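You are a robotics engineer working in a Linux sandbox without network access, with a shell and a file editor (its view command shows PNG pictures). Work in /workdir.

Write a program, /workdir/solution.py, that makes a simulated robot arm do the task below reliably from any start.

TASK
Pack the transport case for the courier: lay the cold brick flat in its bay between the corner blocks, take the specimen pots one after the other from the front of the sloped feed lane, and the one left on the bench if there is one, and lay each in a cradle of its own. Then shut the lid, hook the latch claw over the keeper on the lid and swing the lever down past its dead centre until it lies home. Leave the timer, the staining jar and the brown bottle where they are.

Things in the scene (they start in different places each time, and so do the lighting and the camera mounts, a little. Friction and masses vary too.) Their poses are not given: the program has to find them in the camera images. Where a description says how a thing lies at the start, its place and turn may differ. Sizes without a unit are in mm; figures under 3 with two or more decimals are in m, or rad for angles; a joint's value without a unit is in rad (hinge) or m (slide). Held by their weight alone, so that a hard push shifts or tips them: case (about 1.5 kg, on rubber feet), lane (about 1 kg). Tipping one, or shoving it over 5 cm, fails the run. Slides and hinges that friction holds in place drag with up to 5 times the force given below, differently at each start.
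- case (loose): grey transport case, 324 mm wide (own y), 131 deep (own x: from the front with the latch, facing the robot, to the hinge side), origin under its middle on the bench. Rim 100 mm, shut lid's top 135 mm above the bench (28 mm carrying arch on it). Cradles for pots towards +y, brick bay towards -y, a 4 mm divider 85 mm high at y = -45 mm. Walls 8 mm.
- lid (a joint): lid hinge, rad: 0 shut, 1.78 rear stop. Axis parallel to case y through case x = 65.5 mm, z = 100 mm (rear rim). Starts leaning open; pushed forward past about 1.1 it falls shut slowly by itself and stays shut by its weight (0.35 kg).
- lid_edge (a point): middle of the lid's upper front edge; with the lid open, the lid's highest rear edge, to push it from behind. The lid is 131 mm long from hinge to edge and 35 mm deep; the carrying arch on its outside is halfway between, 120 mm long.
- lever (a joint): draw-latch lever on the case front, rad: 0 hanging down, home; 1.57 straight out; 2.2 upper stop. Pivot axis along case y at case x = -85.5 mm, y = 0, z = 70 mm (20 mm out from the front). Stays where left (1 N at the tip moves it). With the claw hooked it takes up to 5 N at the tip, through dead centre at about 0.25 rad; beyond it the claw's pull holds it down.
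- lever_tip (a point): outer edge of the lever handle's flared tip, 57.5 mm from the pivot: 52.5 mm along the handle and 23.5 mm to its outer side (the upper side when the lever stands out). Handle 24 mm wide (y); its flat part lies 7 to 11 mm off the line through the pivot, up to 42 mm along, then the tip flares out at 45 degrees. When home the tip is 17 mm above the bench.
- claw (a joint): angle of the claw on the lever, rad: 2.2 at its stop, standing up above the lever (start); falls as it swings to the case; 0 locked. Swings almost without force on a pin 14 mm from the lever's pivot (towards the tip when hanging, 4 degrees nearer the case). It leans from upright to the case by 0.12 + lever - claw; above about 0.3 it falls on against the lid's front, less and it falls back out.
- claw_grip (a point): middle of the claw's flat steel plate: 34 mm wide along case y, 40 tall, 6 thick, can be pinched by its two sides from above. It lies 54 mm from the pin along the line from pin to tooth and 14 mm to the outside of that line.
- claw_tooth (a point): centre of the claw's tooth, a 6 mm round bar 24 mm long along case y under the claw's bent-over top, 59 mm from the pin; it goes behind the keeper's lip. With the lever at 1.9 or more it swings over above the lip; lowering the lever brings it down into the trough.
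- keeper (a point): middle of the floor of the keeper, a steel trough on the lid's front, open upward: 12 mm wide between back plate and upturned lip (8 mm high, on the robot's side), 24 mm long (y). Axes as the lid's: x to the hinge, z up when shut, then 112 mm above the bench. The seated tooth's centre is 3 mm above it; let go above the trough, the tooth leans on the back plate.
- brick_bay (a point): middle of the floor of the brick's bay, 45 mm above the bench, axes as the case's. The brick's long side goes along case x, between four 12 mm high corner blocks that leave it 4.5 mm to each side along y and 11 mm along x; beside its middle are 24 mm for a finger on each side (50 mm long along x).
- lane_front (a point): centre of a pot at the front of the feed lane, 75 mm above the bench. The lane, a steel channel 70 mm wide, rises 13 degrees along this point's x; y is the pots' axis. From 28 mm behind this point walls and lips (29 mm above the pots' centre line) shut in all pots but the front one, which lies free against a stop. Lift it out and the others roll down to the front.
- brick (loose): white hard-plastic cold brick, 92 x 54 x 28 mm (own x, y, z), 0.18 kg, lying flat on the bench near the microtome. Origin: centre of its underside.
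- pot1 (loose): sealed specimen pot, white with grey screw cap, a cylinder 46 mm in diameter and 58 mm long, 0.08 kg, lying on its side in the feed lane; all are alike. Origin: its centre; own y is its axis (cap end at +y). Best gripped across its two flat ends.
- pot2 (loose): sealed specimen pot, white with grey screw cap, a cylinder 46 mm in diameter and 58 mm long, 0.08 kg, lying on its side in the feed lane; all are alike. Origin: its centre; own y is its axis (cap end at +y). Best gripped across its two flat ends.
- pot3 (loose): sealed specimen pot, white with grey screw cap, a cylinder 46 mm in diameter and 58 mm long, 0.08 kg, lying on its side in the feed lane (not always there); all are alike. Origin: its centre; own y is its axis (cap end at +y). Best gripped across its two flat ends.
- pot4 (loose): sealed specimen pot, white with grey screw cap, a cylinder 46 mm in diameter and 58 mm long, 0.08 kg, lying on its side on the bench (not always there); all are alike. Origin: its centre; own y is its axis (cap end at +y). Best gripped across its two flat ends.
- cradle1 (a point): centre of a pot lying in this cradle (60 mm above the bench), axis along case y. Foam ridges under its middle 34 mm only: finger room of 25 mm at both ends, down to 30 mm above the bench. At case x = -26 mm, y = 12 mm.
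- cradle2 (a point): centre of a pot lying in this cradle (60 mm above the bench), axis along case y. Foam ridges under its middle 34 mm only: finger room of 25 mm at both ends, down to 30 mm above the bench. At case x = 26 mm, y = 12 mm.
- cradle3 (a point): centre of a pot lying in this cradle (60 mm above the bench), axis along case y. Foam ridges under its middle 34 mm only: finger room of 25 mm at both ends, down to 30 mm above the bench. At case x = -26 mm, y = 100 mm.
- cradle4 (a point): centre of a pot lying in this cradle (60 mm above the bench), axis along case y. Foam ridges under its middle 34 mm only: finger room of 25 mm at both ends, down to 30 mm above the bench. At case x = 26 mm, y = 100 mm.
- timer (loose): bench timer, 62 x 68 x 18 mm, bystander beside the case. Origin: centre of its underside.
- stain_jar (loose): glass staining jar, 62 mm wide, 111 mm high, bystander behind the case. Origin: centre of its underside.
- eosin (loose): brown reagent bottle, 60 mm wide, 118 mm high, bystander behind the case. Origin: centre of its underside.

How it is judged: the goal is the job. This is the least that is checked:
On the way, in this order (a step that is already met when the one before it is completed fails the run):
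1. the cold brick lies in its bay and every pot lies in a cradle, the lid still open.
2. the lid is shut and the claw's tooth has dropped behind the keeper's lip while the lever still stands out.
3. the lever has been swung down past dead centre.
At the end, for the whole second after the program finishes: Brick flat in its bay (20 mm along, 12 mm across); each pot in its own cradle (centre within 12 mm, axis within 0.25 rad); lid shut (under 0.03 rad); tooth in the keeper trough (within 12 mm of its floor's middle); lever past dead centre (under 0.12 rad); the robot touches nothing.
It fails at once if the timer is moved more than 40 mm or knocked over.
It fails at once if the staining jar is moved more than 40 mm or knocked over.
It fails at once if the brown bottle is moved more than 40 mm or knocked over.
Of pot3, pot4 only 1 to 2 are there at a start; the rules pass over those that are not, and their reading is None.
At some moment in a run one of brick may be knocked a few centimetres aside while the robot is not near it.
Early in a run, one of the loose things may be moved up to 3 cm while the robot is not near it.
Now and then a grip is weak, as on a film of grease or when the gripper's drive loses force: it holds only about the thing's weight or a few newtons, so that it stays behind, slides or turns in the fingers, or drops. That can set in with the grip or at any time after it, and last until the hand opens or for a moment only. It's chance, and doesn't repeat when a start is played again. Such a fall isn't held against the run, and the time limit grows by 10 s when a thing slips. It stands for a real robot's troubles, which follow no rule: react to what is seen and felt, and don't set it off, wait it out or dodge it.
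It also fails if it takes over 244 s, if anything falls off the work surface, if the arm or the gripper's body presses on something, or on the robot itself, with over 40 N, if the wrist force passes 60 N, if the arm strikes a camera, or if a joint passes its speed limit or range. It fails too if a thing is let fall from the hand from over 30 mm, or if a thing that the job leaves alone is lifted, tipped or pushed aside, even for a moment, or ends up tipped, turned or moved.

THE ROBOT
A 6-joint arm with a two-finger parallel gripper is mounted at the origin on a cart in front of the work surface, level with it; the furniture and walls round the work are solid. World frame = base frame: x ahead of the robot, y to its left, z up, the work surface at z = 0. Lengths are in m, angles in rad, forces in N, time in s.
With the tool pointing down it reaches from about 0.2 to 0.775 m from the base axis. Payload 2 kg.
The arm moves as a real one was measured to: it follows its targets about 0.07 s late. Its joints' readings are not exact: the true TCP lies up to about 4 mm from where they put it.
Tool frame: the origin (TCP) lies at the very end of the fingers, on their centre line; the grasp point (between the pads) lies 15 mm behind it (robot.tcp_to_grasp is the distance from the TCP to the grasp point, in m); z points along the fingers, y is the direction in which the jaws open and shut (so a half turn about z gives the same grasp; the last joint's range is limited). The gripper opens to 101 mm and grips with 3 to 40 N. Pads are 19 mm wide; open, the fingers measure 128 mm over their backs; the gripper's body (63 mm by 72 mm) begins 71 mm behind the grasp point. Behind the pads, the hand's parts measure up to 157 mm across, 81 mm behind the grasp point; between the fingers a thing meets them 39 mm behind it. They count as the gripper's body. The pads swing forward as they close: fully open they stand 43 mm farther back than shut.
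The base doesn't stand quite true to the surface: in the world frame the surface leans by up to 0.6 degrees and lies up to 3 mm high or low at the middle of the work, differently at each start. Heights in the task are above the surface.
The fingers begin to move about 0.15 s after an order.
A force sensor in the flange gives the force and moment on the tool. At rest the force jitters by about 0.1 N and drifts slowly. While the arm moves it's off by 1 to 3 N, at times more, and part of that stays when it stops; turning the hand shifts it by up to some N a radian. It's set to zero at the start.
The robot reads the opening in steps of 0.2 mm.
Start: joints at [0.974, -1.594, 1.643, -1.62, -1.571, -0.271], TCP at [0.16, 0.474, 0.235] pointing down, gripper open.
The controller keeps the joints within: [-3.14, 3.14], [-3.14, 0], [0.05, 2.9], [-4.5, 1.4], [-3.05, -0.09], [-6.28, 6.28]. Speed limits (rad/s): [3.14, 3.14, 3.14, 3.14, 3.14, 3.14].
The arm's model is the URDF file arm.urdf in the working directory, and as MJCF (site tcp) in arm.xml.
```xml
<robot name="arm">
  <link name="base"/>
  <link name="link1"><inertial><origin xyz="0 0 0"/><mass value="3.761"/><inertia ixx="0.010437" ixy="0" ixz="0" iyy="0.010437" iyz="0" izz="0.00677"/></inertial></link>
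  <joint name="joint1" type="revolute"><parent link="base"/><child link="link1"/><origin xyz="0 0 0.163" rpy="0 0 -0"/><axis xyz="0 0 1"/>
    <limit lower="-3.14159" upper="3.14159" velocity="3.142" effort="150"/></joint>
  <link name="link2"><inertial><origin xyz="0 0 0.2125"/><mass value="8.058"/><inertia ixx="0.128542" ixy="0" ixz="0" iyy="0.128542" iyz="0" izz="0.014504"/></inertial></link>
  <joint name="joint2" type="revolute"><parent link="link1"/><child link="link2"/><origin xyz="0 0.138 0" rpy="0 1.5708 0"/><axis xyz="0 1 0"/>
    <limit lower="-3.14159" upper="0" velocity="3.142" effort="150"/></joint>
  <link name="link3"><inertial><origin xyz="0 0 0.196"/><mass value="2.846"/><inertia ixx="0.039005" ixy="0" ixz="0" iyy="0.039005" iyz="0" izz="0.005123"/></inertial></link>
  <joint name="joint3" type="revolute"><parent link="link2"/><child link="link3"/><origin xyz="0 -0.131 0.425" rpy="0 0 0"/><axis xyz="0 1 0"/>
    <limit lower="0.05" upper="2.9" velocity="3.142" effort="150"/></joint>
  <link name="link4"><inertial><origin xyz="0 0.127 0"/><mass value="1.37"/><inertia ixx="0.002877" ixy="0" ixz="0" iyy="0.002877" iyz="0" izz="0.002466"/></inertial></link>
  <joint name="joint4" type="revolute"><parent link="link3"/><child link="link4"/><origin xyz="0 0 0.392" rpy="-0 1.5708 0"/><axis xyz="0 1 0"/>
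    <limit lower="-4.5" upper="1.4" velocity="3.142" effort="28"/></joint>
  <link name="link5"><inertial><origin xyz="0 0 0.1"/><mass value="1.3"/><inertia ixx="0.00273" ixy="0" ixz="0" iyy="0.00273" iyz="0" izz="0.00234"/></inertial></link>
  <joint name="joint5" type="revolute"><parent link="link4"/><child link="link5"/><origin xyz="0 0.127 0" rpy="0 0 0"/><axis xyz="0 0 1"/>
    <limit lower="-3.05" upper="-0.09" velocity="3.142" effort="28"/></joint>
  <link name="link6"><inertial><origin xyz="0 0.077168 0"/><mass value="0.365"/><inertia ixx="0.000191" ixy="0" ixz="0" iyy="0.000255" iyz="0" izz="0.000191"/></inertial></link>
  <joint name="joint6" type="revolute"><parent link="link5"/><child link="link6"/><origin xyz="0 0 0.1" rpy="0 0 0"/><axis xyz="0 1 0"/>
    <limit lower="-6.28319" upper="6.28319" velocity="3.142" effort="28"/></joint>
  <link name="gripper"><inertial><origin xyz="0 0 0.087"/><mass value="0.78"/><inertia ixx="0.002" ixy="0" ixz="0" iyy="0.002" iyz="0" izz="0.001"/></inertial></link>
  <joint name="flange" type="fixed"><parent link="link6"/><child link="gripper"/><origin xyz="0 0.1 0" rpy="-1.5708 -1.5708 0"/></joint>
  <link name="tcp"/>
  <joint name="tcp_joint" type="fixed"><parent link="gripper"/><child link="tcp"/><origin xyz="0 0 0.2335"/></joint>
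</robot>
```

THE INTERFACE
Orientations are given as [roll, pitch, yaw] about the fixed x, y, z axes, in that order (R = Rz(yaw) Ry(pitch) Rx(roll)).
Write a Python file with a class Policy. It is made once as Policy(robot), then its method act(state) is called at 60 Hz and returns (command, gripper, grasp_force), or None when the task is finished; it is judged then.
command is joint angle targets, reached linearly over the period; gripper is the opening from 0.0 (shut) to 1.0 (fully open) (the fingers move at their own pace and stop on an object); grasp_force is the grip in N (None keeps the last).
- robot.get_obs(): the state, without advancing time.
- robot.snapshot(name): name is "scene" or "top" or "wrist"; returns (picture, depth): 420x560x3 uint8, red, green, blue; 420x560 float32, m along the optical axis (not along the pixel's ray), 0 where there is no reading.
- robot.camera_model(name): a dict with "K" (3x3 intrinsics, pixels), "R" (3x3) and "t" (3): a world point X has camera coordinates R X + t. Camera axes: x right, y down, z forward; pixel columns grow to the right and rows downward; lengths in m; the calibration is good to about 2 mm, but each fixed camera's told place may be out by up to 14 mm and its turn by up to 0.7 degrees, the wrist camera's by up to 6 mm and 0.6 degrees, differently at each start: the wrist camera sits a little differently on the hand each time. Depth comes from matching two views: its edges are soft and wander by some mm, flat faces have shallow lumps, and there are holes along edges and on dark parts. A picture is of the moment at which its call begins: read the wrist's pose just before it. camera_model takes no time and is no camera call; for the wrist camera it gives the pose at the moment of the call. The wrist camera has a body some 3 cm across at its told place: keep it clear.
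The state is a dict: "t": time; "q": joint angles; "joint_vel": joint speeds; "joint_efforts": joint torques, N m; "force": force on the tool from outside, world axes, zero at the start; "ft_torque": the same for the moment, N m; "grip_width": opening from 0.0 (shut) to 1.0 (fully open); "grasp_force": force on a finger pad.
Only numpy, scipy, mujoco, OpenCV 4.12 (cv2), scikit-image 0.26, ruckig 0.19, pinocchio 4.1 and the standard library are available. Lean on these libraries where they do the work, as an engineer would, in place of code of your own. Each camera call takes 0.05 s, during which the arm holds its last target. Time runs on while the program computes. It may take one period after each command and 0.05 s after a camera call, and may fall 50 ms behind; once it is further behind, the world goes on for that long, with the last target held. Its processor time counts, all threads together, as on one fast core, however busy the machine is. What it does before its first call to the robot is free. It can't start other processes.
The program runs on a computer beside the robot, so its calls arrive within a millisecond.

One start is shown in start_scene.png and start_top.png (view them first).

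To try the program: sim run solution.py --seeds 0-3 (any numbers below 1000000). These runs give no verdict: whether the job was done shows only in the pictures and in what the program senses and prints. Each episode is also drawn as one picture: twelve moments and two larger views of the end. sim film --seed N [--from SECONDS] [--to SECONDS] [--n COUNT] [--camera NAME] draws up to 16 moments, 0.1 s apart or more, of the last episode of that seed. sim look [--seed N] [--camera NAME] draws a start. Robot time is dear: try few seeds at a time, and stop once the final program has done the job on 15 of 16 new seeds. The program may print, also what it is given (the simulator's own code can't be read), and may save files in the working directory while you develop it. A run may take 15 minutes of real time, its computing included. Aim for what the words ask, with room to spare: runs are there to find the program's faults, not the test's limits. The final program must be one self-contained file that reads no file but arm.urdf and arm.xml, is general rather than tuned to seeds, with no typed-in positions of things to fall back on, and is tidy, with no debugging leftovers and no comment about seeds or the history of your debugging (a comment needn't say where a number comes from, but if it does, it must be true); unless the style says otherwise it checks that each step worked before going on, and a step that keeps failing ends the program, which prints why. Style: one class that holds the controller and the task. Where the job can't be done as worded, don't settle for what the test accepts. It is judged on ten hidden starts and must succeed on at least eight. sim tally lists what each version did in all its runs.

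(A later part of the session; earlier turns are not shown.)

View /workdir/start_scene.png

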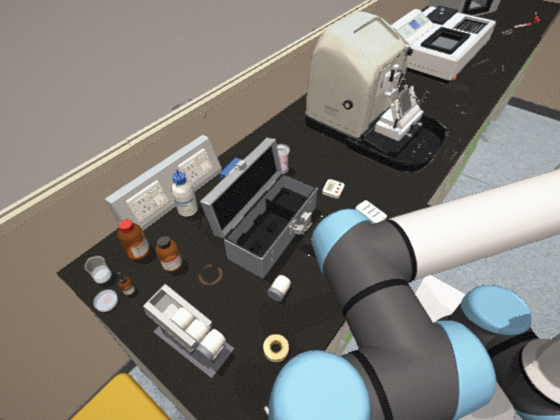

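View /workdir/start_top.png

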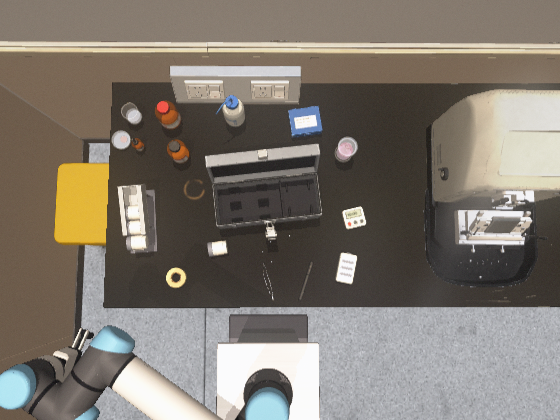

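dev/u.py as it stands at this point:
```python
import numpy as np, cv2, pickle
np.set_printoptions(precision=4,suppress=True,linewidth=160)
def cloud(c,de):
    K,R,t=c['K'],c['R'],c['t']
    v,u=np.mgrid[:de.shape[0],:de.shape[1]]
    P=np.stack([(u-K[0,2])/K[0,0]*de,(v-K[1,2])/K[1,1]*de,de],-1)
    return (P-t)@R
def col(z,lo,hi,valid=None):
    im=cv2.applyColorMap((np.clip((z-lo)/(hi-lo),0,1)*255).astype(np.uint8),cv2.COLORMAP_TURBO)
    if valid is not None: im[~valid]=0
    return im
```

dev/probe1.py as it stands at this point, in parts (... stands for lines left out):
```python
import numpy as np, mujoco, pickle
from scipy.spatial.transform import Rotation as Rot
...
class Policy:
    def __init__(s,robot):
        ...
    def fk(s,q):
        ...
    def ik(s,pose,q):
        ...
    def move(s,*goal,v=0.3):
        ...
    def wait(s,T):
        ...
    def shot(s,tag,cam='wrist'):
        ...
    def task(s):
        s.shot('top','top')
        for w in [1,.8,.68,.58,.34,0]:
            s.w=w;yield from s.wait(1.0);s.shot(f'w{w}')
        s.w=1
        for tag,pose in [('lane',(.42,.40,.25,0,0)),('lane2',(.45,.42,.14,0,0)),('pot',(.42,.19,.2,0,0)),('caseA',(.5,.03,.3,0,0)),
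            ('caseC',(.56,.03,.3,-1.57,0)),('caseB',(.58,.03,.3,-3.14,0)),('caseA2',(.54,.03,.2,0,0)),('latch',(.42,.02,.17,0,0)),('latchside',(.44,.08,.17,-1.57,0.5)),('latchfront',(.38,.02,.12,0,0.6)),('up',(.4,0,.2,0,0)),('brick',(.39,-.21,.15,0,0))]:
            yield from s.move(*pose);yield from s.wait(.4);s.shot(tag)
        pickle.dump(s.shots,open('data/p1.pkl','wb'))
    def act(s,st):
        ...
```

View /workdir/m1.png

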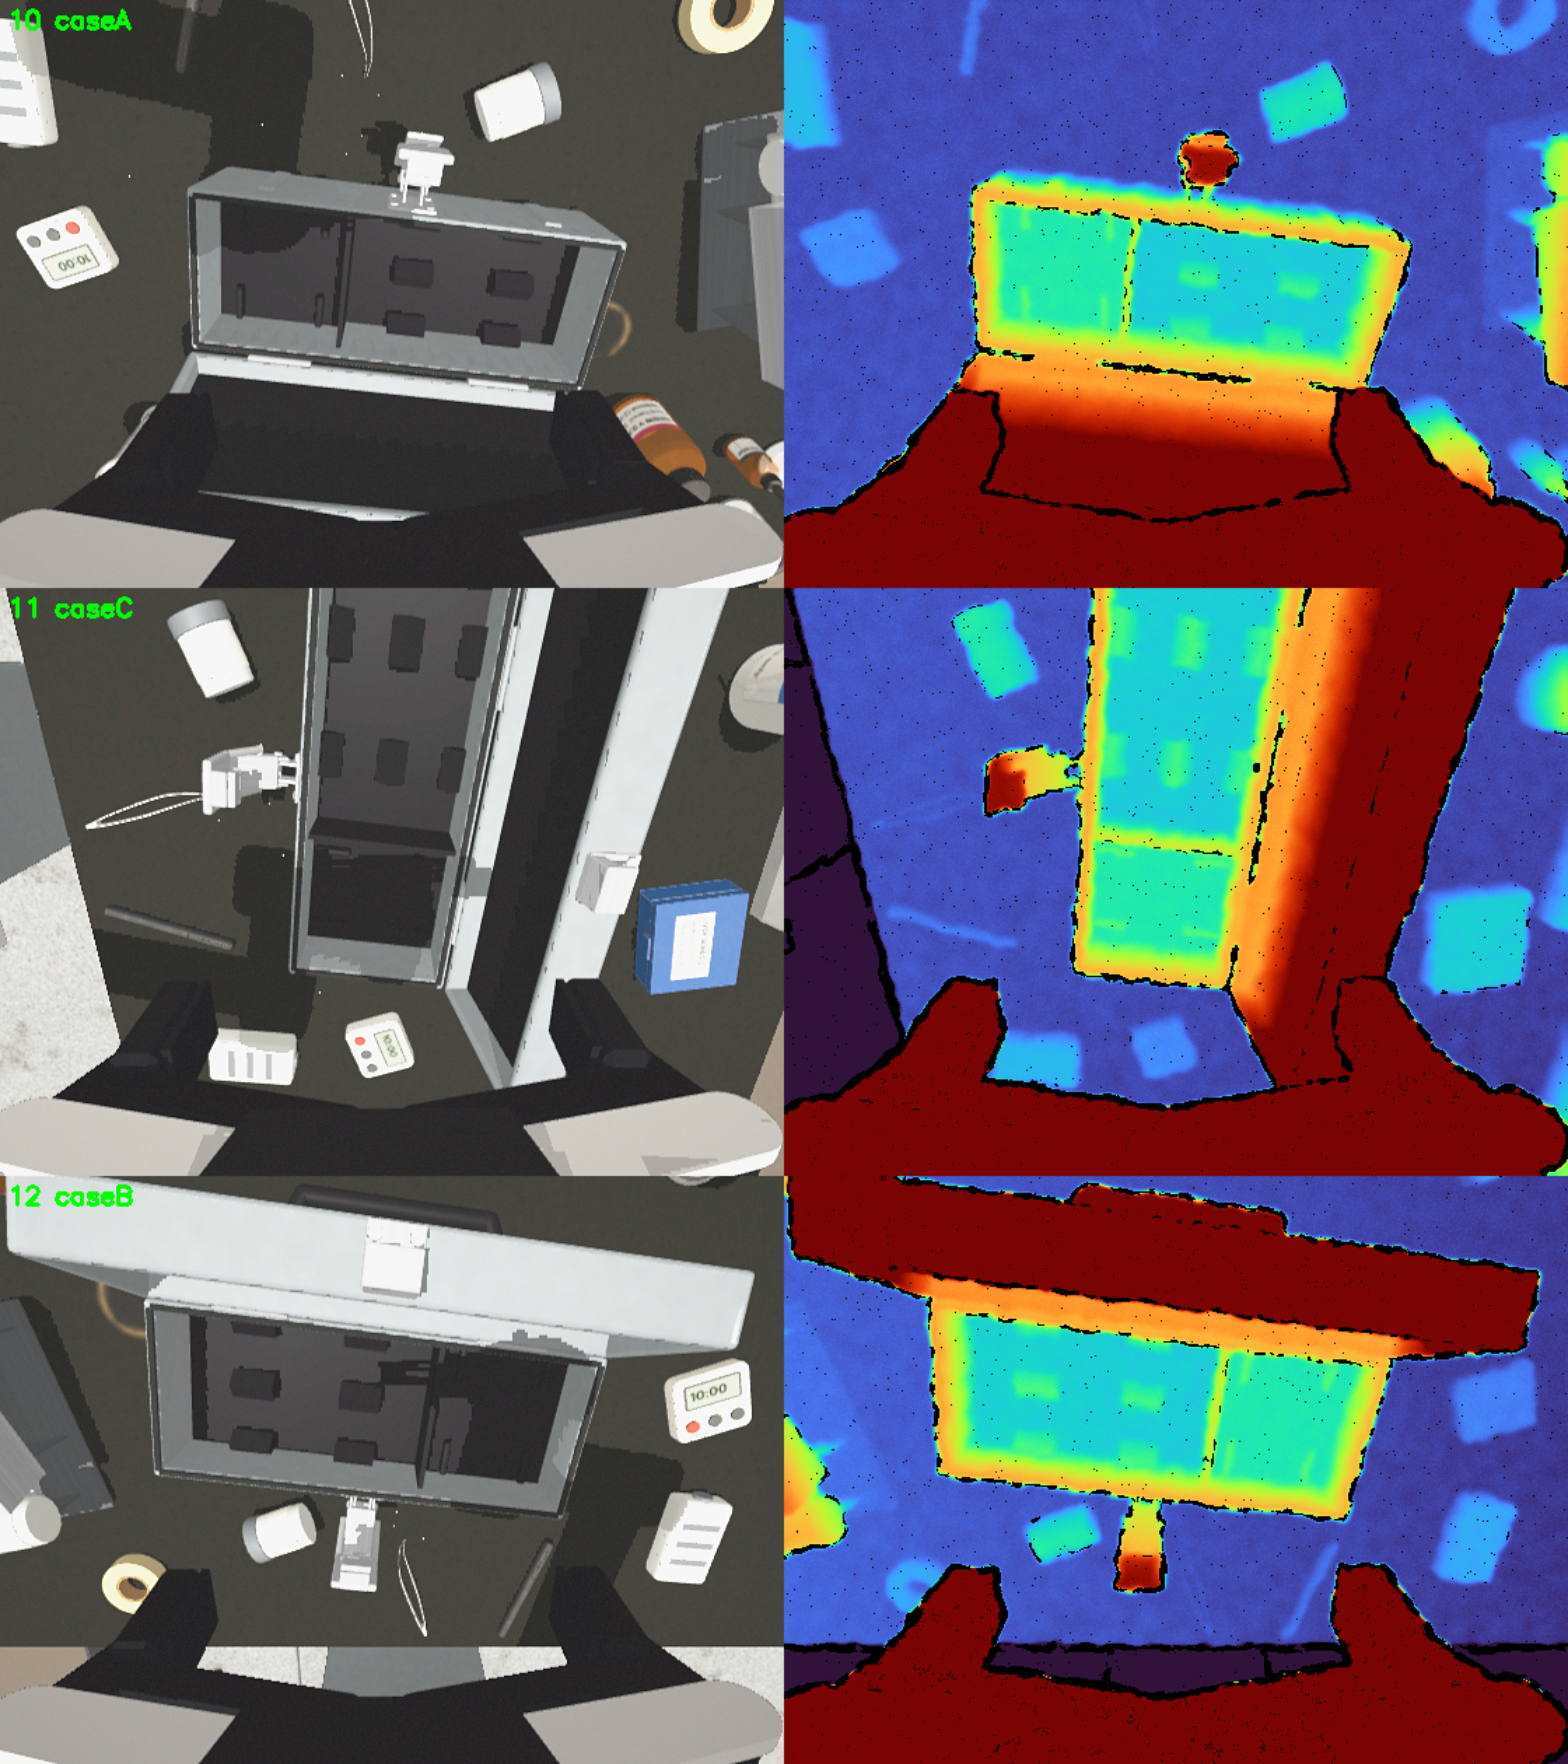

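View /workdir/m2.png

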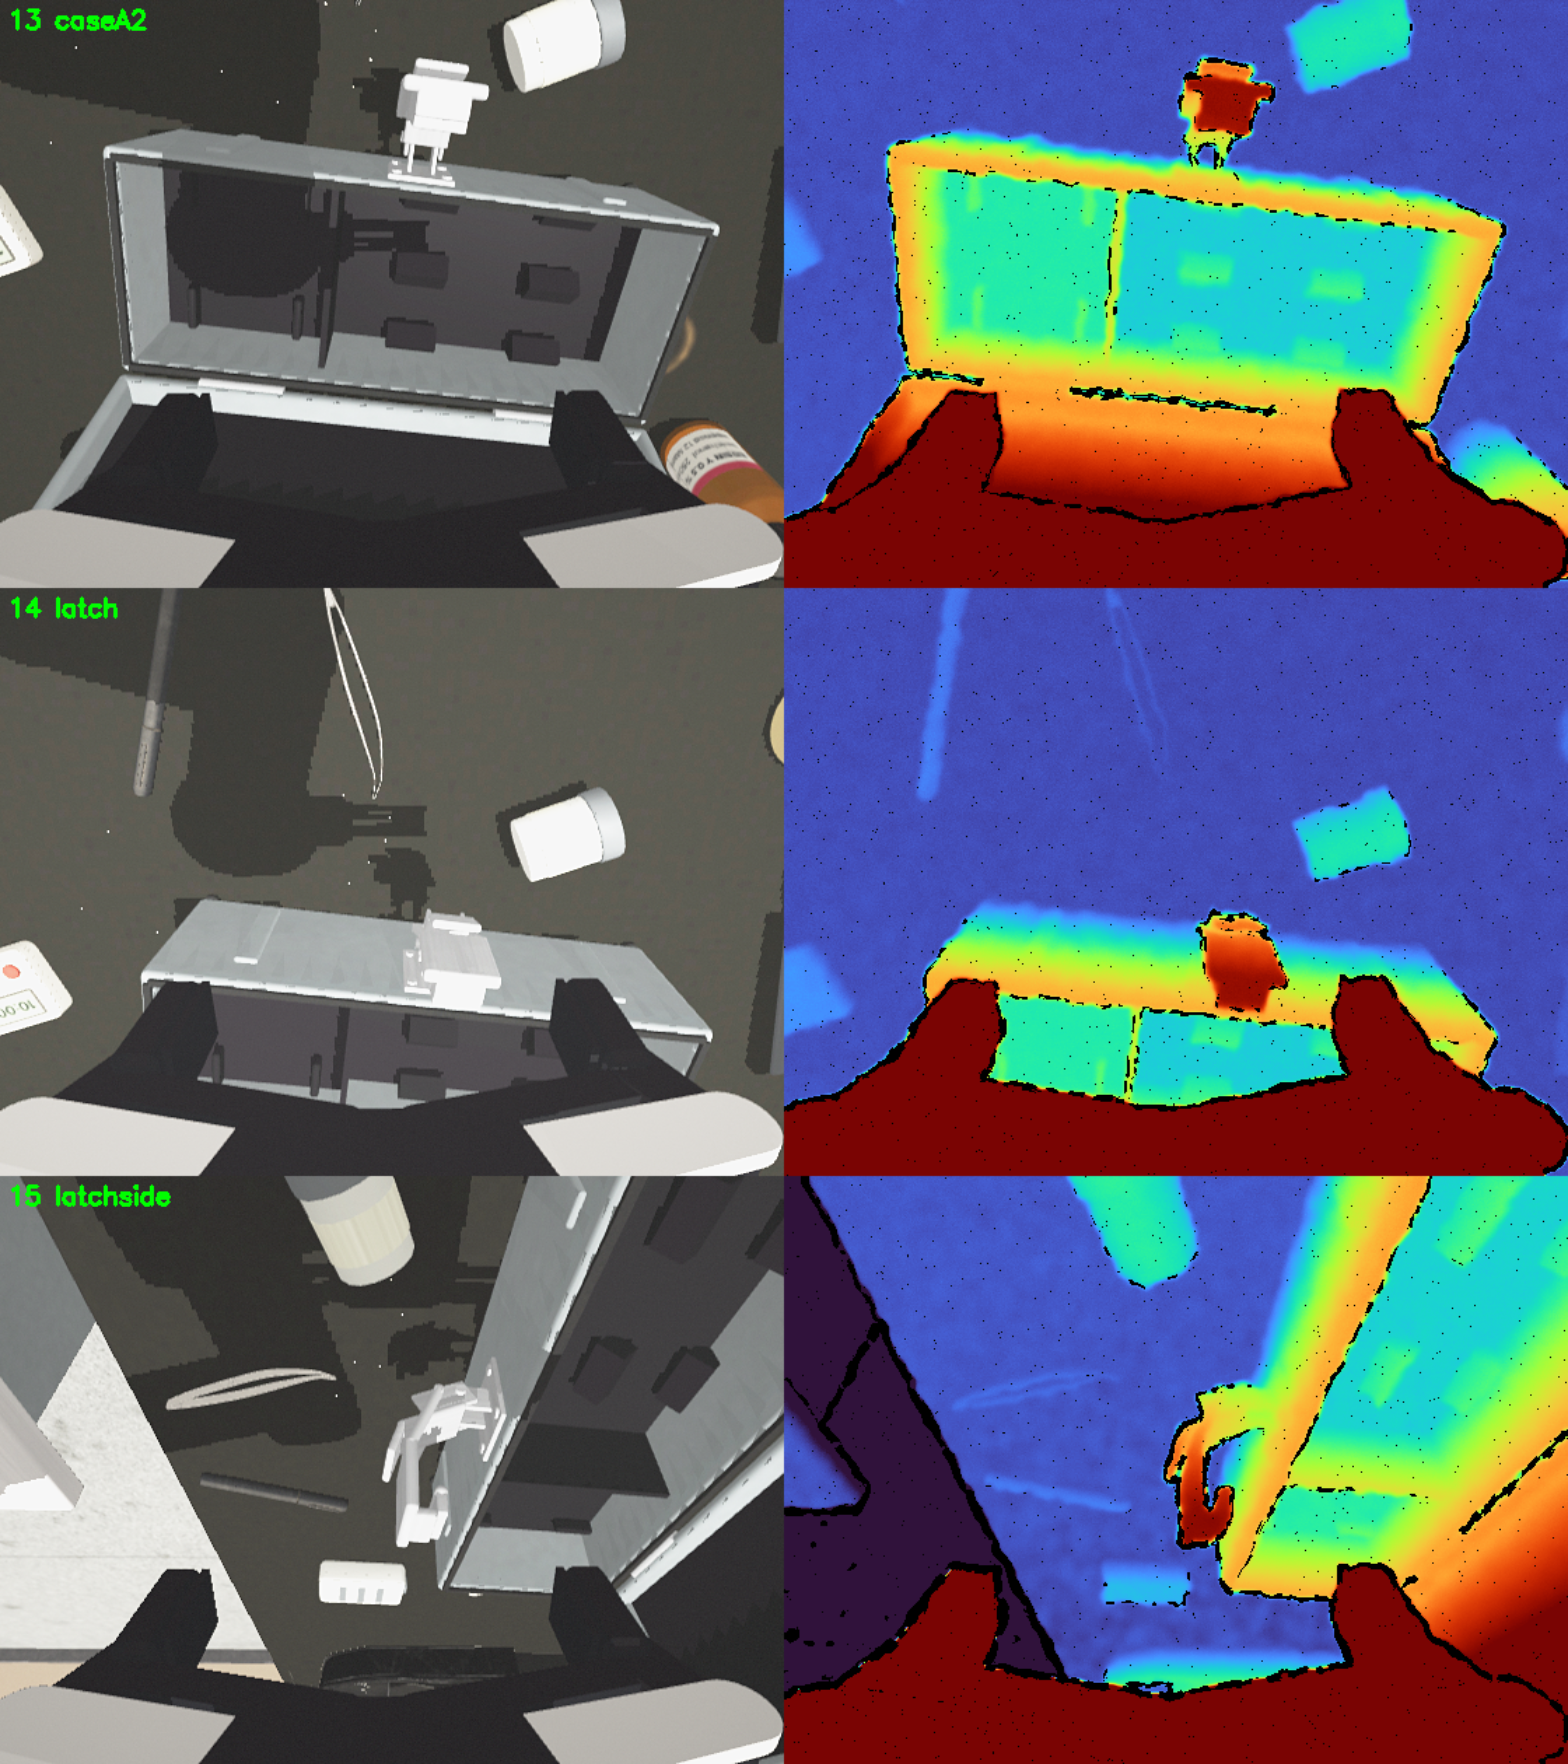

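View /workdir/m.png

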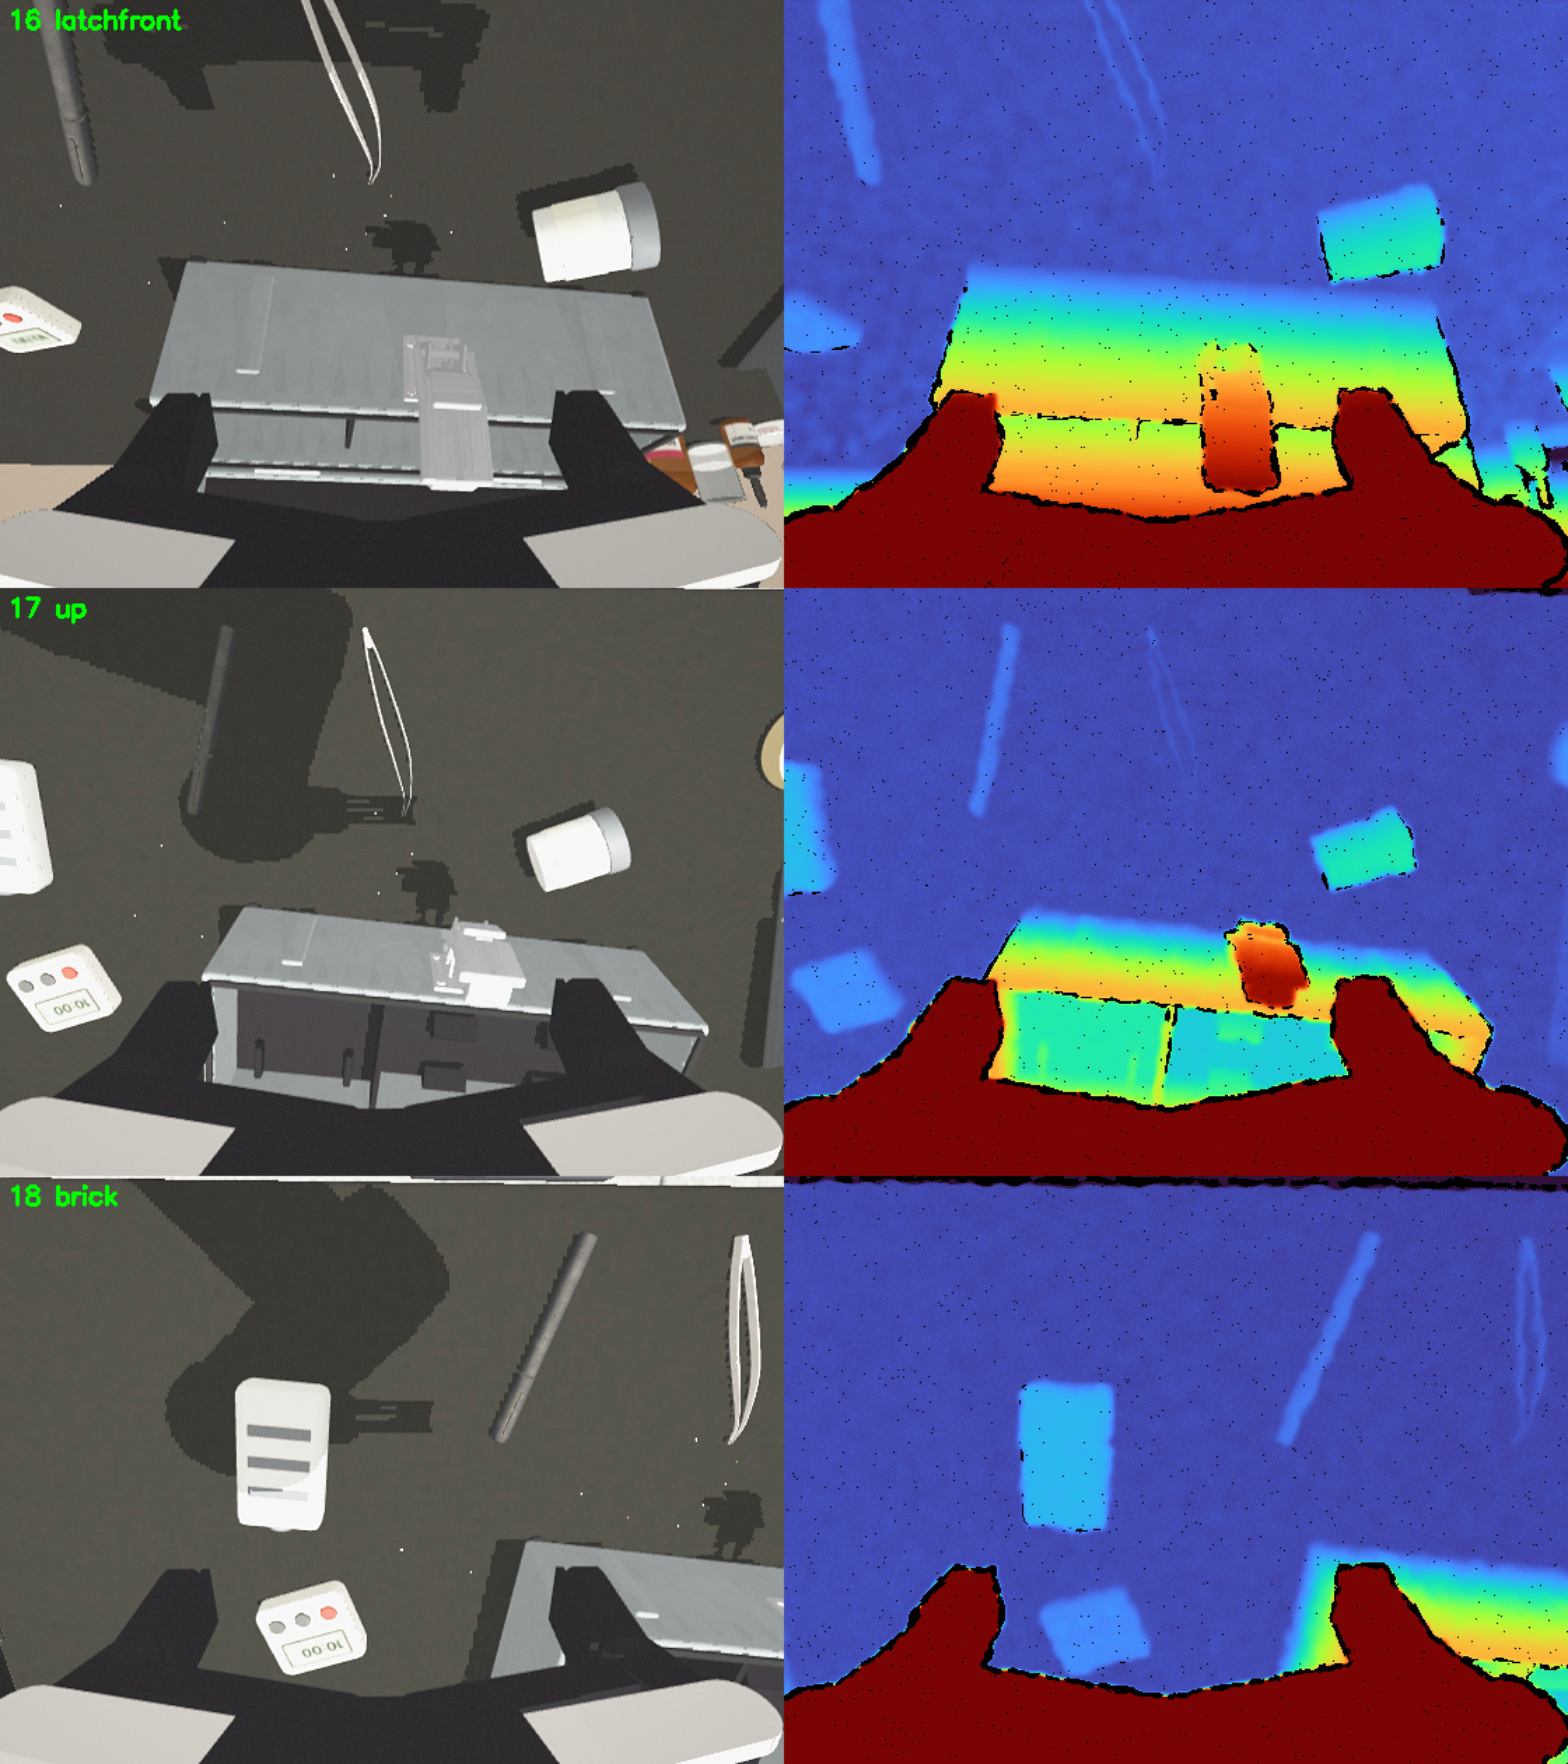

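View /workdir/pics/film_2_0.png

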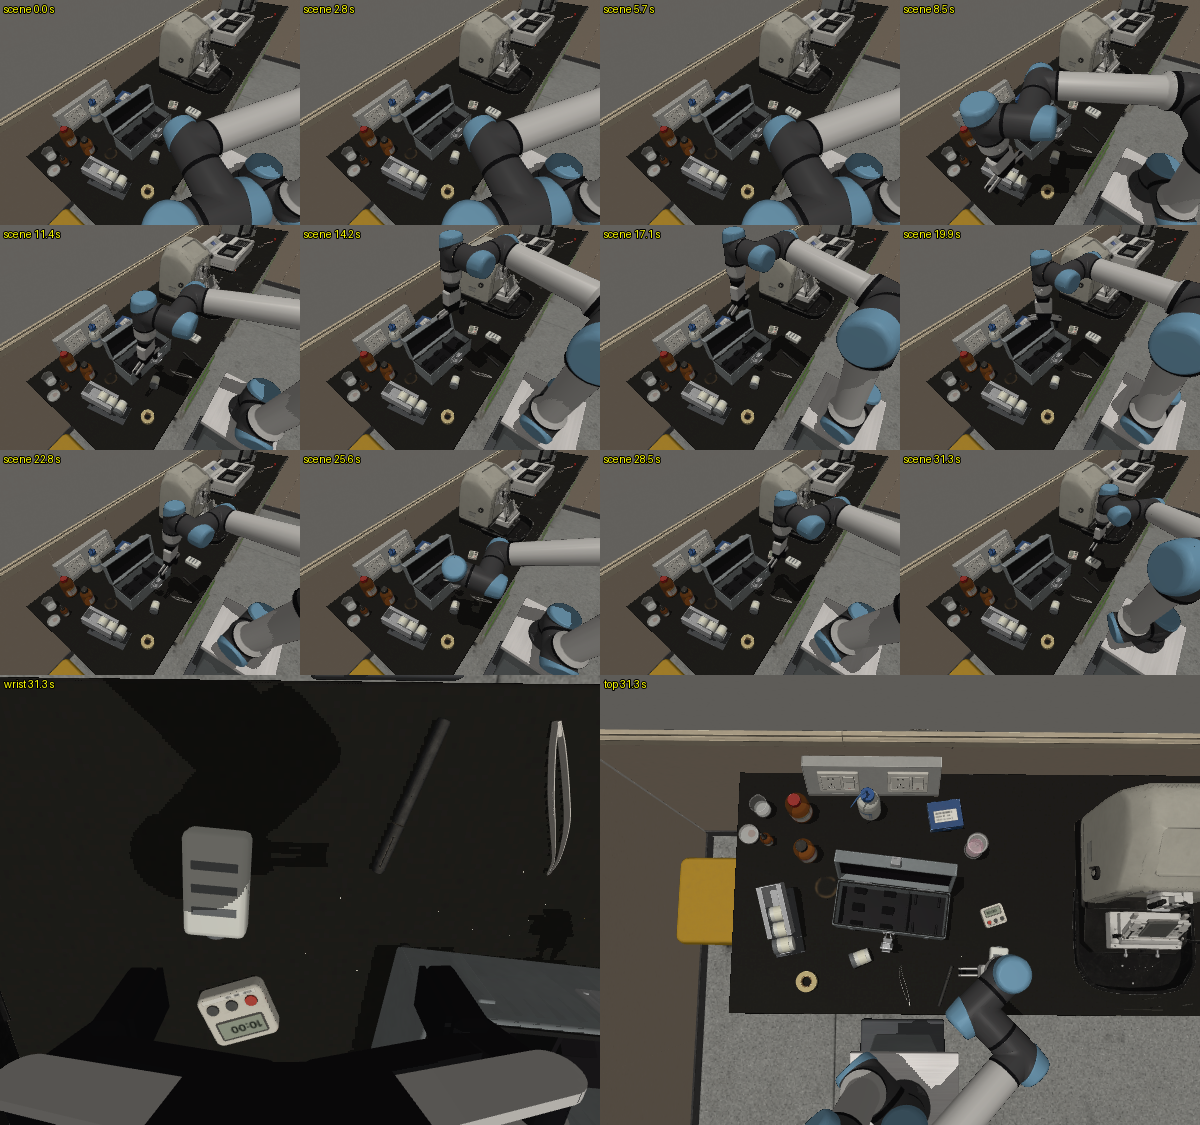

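```bash
cd /workdir; cat > dev/fit1.py <<'E'
import sys;sys.path.insert(0,'dev')
from u import *
from scipy.optimize import least_squares
from scipy.spatial.transform import Rotation as Rot
S=pickle.load(open('data/p1.pkl','rb'))
def campts(s,step=3):
    K=s['c']['K'];de=s['de'];v,u=np.mgrid[:420,:560]
    P=np.stack([(u-K[0,2])/K[0,0]*de,(v-K[1,2])/K[1,1]*de,de],-1)
    k=4
    a=np.roll(P,-k,1)-np.roll(P,k,1);b=np.roll(P,-k,0)-np.roll(P,k,0)
    N=np.cross(b,a);N/=np.linalg.norm(N,axis=-1,keepdims=True)+1e-12
    ok=de>0
    for ax in(0,1):
        for sg in(k,-k): ok&=np.roll(de,sg,ax)>0
    ok[:k]=ok[-k:]=False;ok[:,:k]=ok[:,-k:]=False
    sl=np.s_[::step,::step]
    return P[sl][ok[sl]],N[sl][ok[sl]]
def tocase(s,P,x):
    c=s['c'];W=(P-c['t'])@c['R']
    return Rot.from_rotvec(x[3:6]).inv().apply(W-x[:3])
# faces: axis, sign, offset, lo, hi
F=[(2,1,0,(-.2,-.3,-1),(.2,.3,1)),
(0,-1,-.0655,(-1,-.15,.02),(1,.15,.088)),
(0,-1,.0575,(-1,-.145,.06),(1,.145,.09)),
(0,1,-.0575,(-1,-.145,.06),(1,.145,.09)),
(1,1,-.154,(-.05,-1,.055),(.05,1,.09)),
(1,-1,.154,(-.05,-1,.04),(.05,1,.09)),
(1,1,.162,(-.055,-1,.02),(.055,1,.09)),
(1,-1,-.162,(-.055,-1,.02),(.055,1,.09)),
(2,1,.03,(-.05,-.035,-1),(.05,.145,1)),
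(2,1,.045,(-.05,-.145,-1),(.05,-.055,1)),
]
X={}
for i in [10,11,12,13,14,15,16,17]:
    s=S[i];P,N=campts(s);x=np.array([.575,.02,0,0,0,-.1])
    for tol in [.02,.01,.005,.004]:
        C=tocase(s,P,x);Nc=Rot.from_rotvec(x[3:6]).inv().apply(N@s['c']['R'])
        sel=[np.where((Nc[:,a]*sg>.9)&(abs(C[:,a]-o)<tol)&(C>lo).all(1)&(C<hi).all(1))[0] for a,sg,o,lo,hi in F]
        def res(x):
            C=tocase(s,P,x);return np.concatenate([C[j,f[0]]-f[2] for j,f in zip(sel,F)])
        x=least_squares(res,x,loss='soft_l1',f_scale=.001).x
    C=tocase(s,P,x);X[i]=x
    print(s['tag'],x);print('   ',[(len(j),round(1e3*float(np.median(C[j,f[0]]-f[2])),1),round(1e3*float(np.std(C[j,f[0]])),1)) if len(j)>5 else None for j,f in zip(sel,F)])
pickle.dump(X,open('data/X.pkl','wb'))
def plot(A,B,lo,hi,sc,im=None,colr=(0,0,0)):
    W,H=int((hi[0]-lo[0])*sc),int((hi[1]-lo[1])*sc)
    if im is None:
        im=np.full((H,W,3),255,np.uint8)
        for g in range(-400,400,10):
            c=(150,150,255) if g%50==0 else (230,230,230)
            cv2.line(im,(int((g-lo[0])*sc),0),(int((g-lo[0])*sc),H),c);cv2.line(im,(0,int((hi[1]-g)*sc)),(W,int((hi[1]-g)*sc)),c)
            if g%50==0: cv2.putText(im,str(g),(int((g-lo[0])*sc),H-3),0,.4,(0,0,255));cv2.putText(im,str(g),(0,int((hi[1]-g)*sc)),0,.4,(0,0,255))
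    u=((A*1e3-lo[0])*sc).astype(int);v=((hi[1]-B*1e3)*sc).astype(int);ok=(u>=0)&(u<W)&(v>=0)&(v<H)
    im[v[ok],u[ok]]=colr;return im
a=b=None
for i,colr in zip([10,11,12,13,14,15,16],[(0,0,0),(255,0,0),(0,150,0),(0,0,0),(150,0,150),(0,100,255),(100,100,0)]):
    s=S[i];W=cloud(s['c'],s['de'])[s['de']>0];T=(W-s['p'])@s['R'];W=W[T[:,2]>.01]
    C=Rot.from_rotvec(X[i][3:6]).inv().apply(W-X[i][:3])
    m=abs(C[:,1]-.003)<.012;a=plot(C[m,0],C[m,2],(-170,-10),(180,260),4.5,a,colr)
    m=abs(abs(C[:,0])-.04)<.006;b=plot(C[m,1],C[m,2],(-175,-10),(175,110),4.5,b,colr)
cv2.imwrite('m.png',np.vstack([a,b]))
ims=[]
for i in range(1,7):
    s=S[i];W=cloud(s['c'],s['de'])[s['de']>0];T=(W-s['p'])@s['R'];T=T[T[:,2]<.02]
    ims.append(np.hstack([plot(T[:,1],T[:,2],(-90,-130),(90,10),3.2),plot(T[:,0],T[:,2],(-30,-130),(40,10),3.2)]))
cv2.imwrite('m1.png',np.vstack([np.hstack(ims[i:i+2]) for i in (0,2,4)]))
E
python3 dev/fit1.py
```

View /workdir/m.png

View /workdir/m1.png

```text
caseA [ 0.567   0.0406  0.0044 -0.0013 -0.0053 -0.1234]
    [(7139, -0.1, 1.2), (353, -0.4, 1.2), (303, 0.4, 0.9), (6, 1.8, 1.1), (84, -1.2, 0.9), (145, 0.8, 1.3), None, None, (457, 3.3, 0.7), (437, 0.3, 0.9)]
caseC [ 0.5627  0.0363  0.0068  0.0107 -0.0066 -0.1265]
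    [(2227, -0.3, 1.4), (18, -1.4, 1.2), (143, 0.4, 0.9), (105, -0.4, 0.7), (126, 0.1, 1.1), None, None, None, (1035, 1.0, 1.1), (395, -1.1, 1.1)]
caseB [ 0.5571  0.0421  0.005   0.0157  0.0004 -0.1257]
    [(3947, -0.4, 1.3), None, (9, -1.4, 1.6), (286, 0.0, 1.1), (105, -1.3, 1.1), (176, 0.8, 1.0), None, None, (646, 3.1, 0.7), (469, 0.4, 0.9)]
caseA2 [ 0.5667  0.0415  0.005  -0.0011 -0.0055 -0.1237]
    [(7373, -0.2, 0.9), (463, -0.5, 1.1), (494, 0.5, 0.9), (7, 1.7, 1.0), (234, -1.1, 0.8), (349, 0.7, 0.8), None, None, (893, 3.4, 0.6), (811, 0.3, 0.8)]
latch [ 0.434   0.3674  0.0035 -0.0029 -0.0021  1.0497]
    [(2997, -0.0, 0.8), None, None, None, None, None, None, None, None, None]
latchside [ 0.565   0.0348  0.0089  0.0041 -0.0169 -0.1236]
    [(2794, -0.3, 1.2), (762, -0.5, 1.1), (545, 0.6, 0.8), None, (179, 0.0, 1.0), None, None, None, (1064, 0.7, 0.9), (132, -1.9, 0.8)]
latchfront [ 0.4907 -0.4545  0.0029  0.0057 -0.005   0.13  ]
    [(1566, 0.0, 0.9), None, None, None, None, None, None, None, None, None]
up [ 0.5672  0.0394  0.0044 -0.0019 -0.0057 -0.1271]
    [(7404, -0.1, 0.9), (771, 0.0, 1.1), None, None, (52, -0.1, 0.8), None, None, None, (213, 3.4, 0.6), (347, 0.2, 0.8)]
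```

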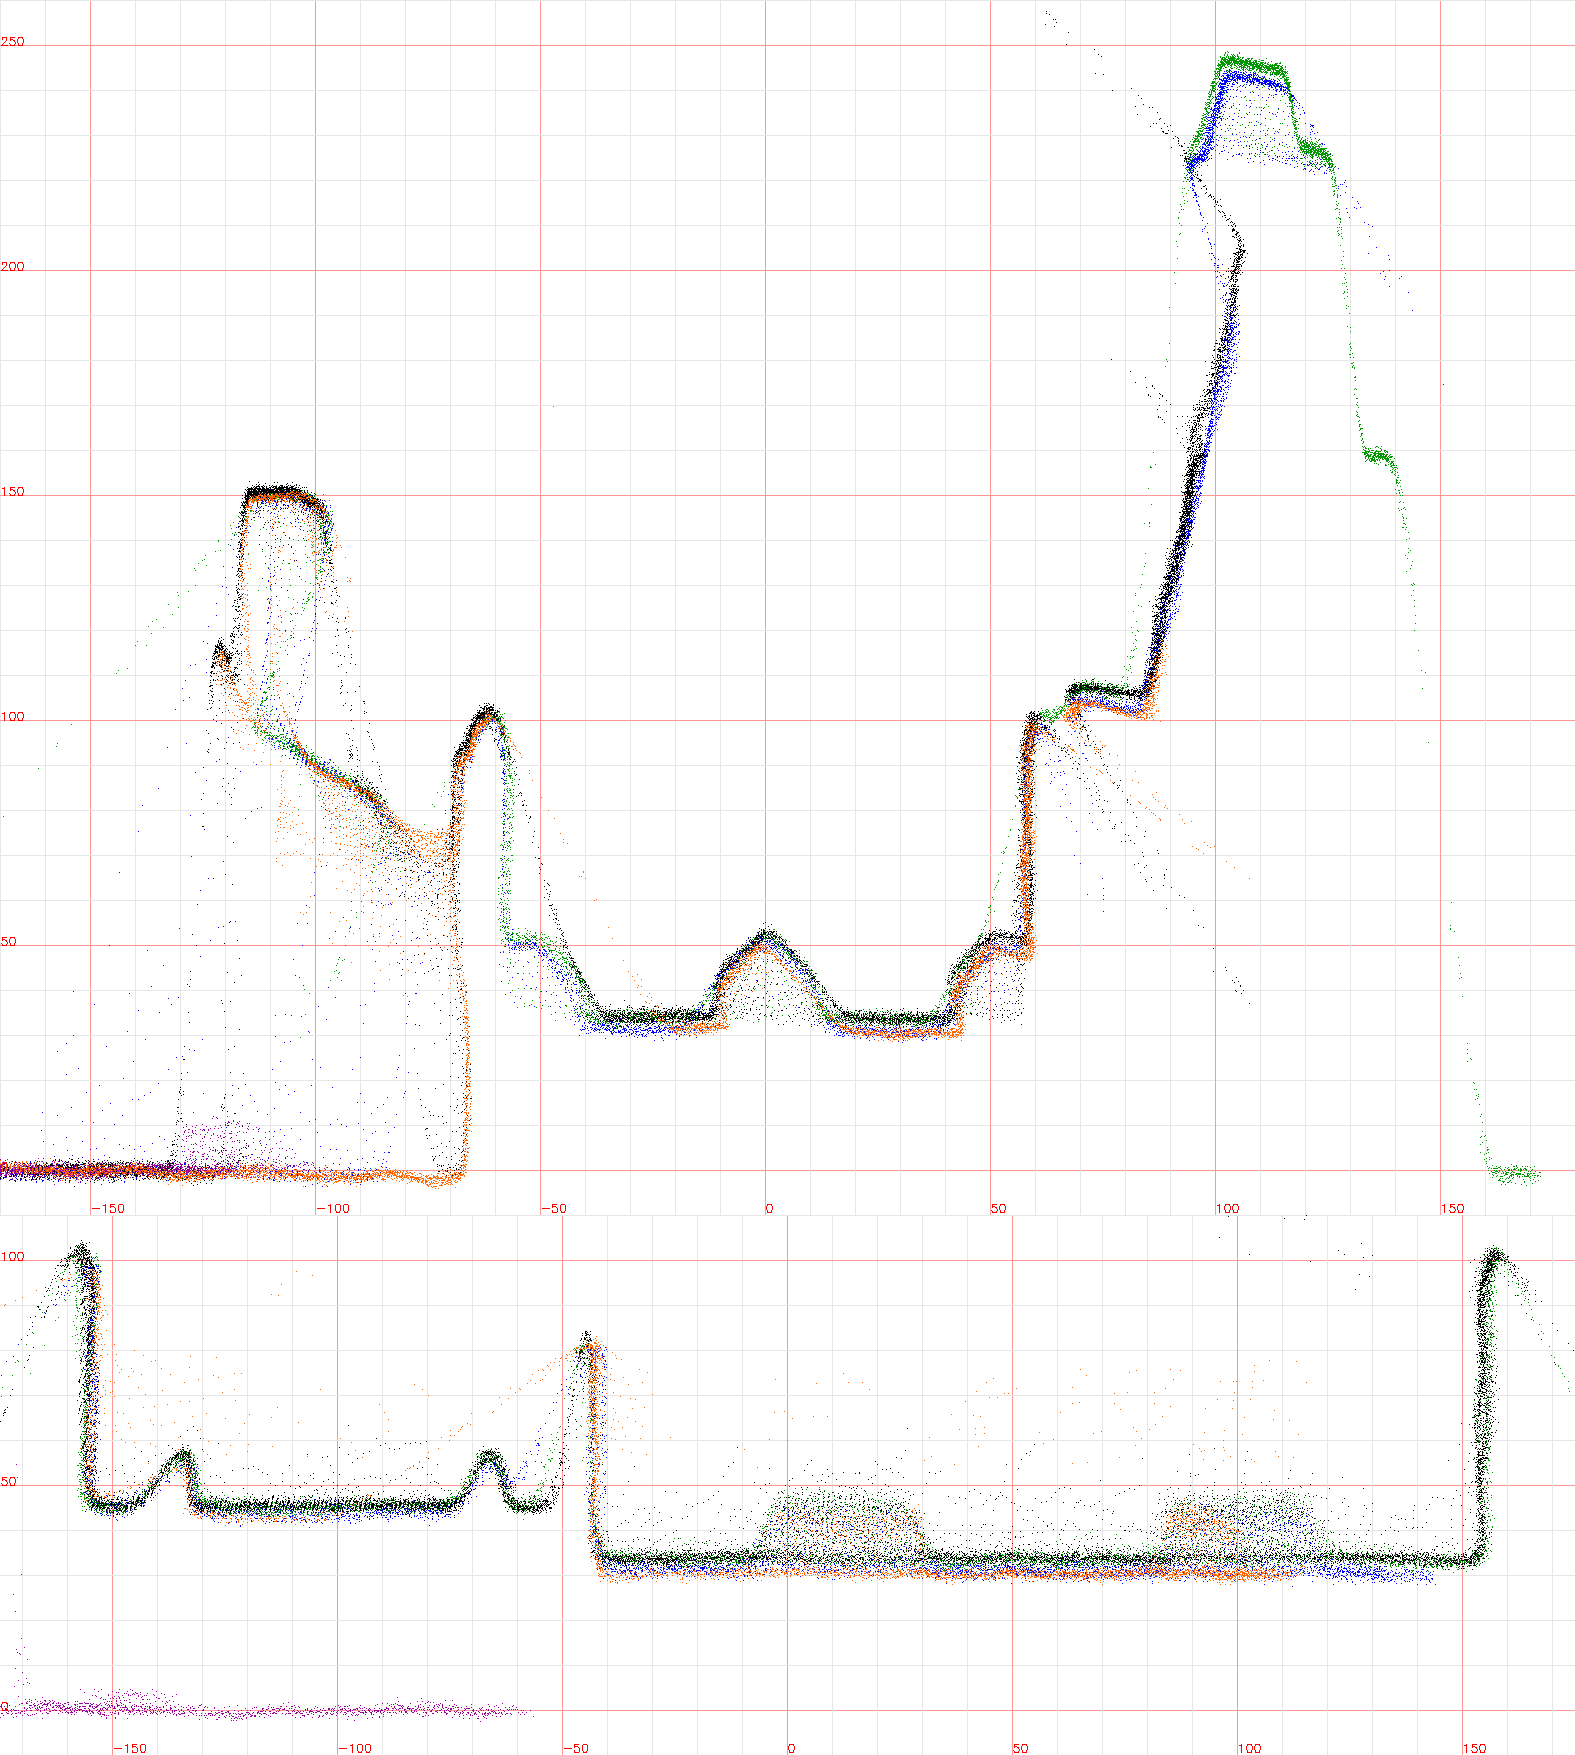

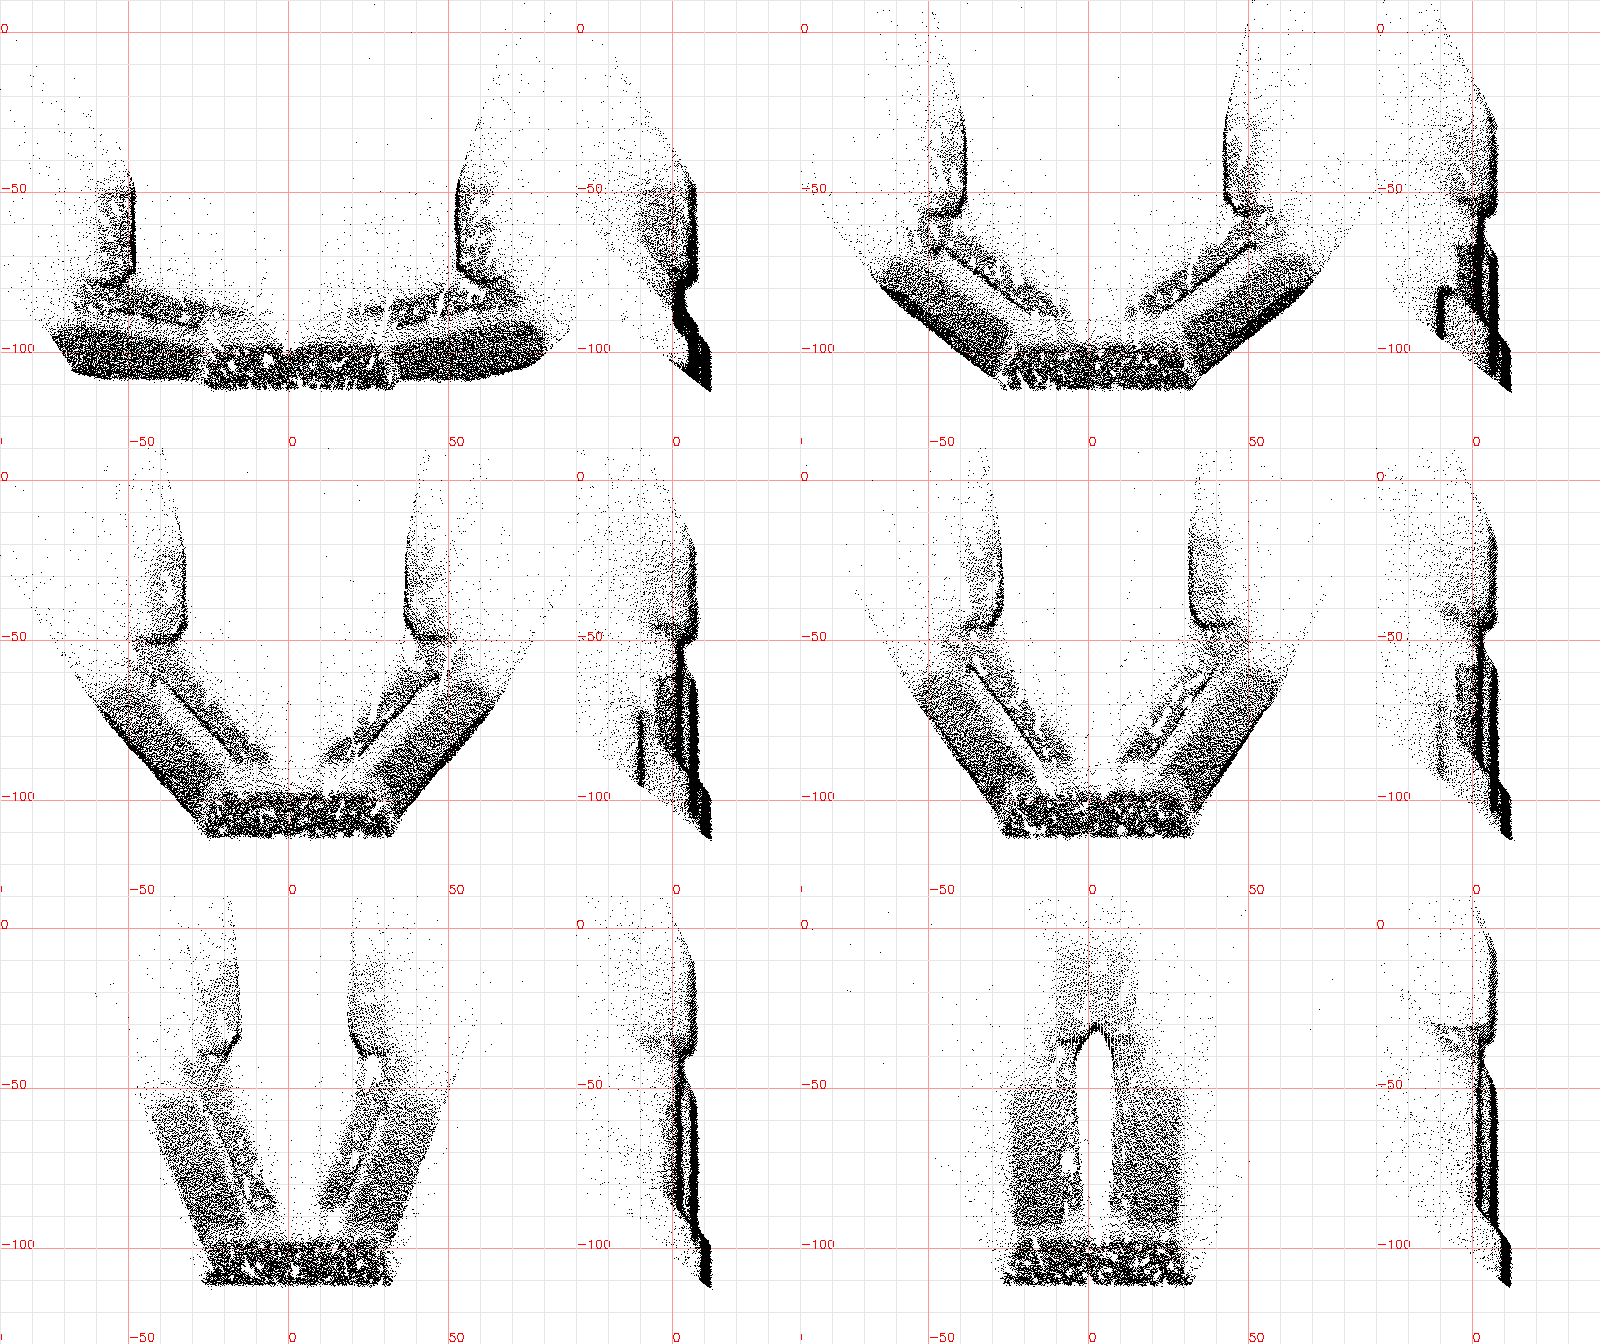

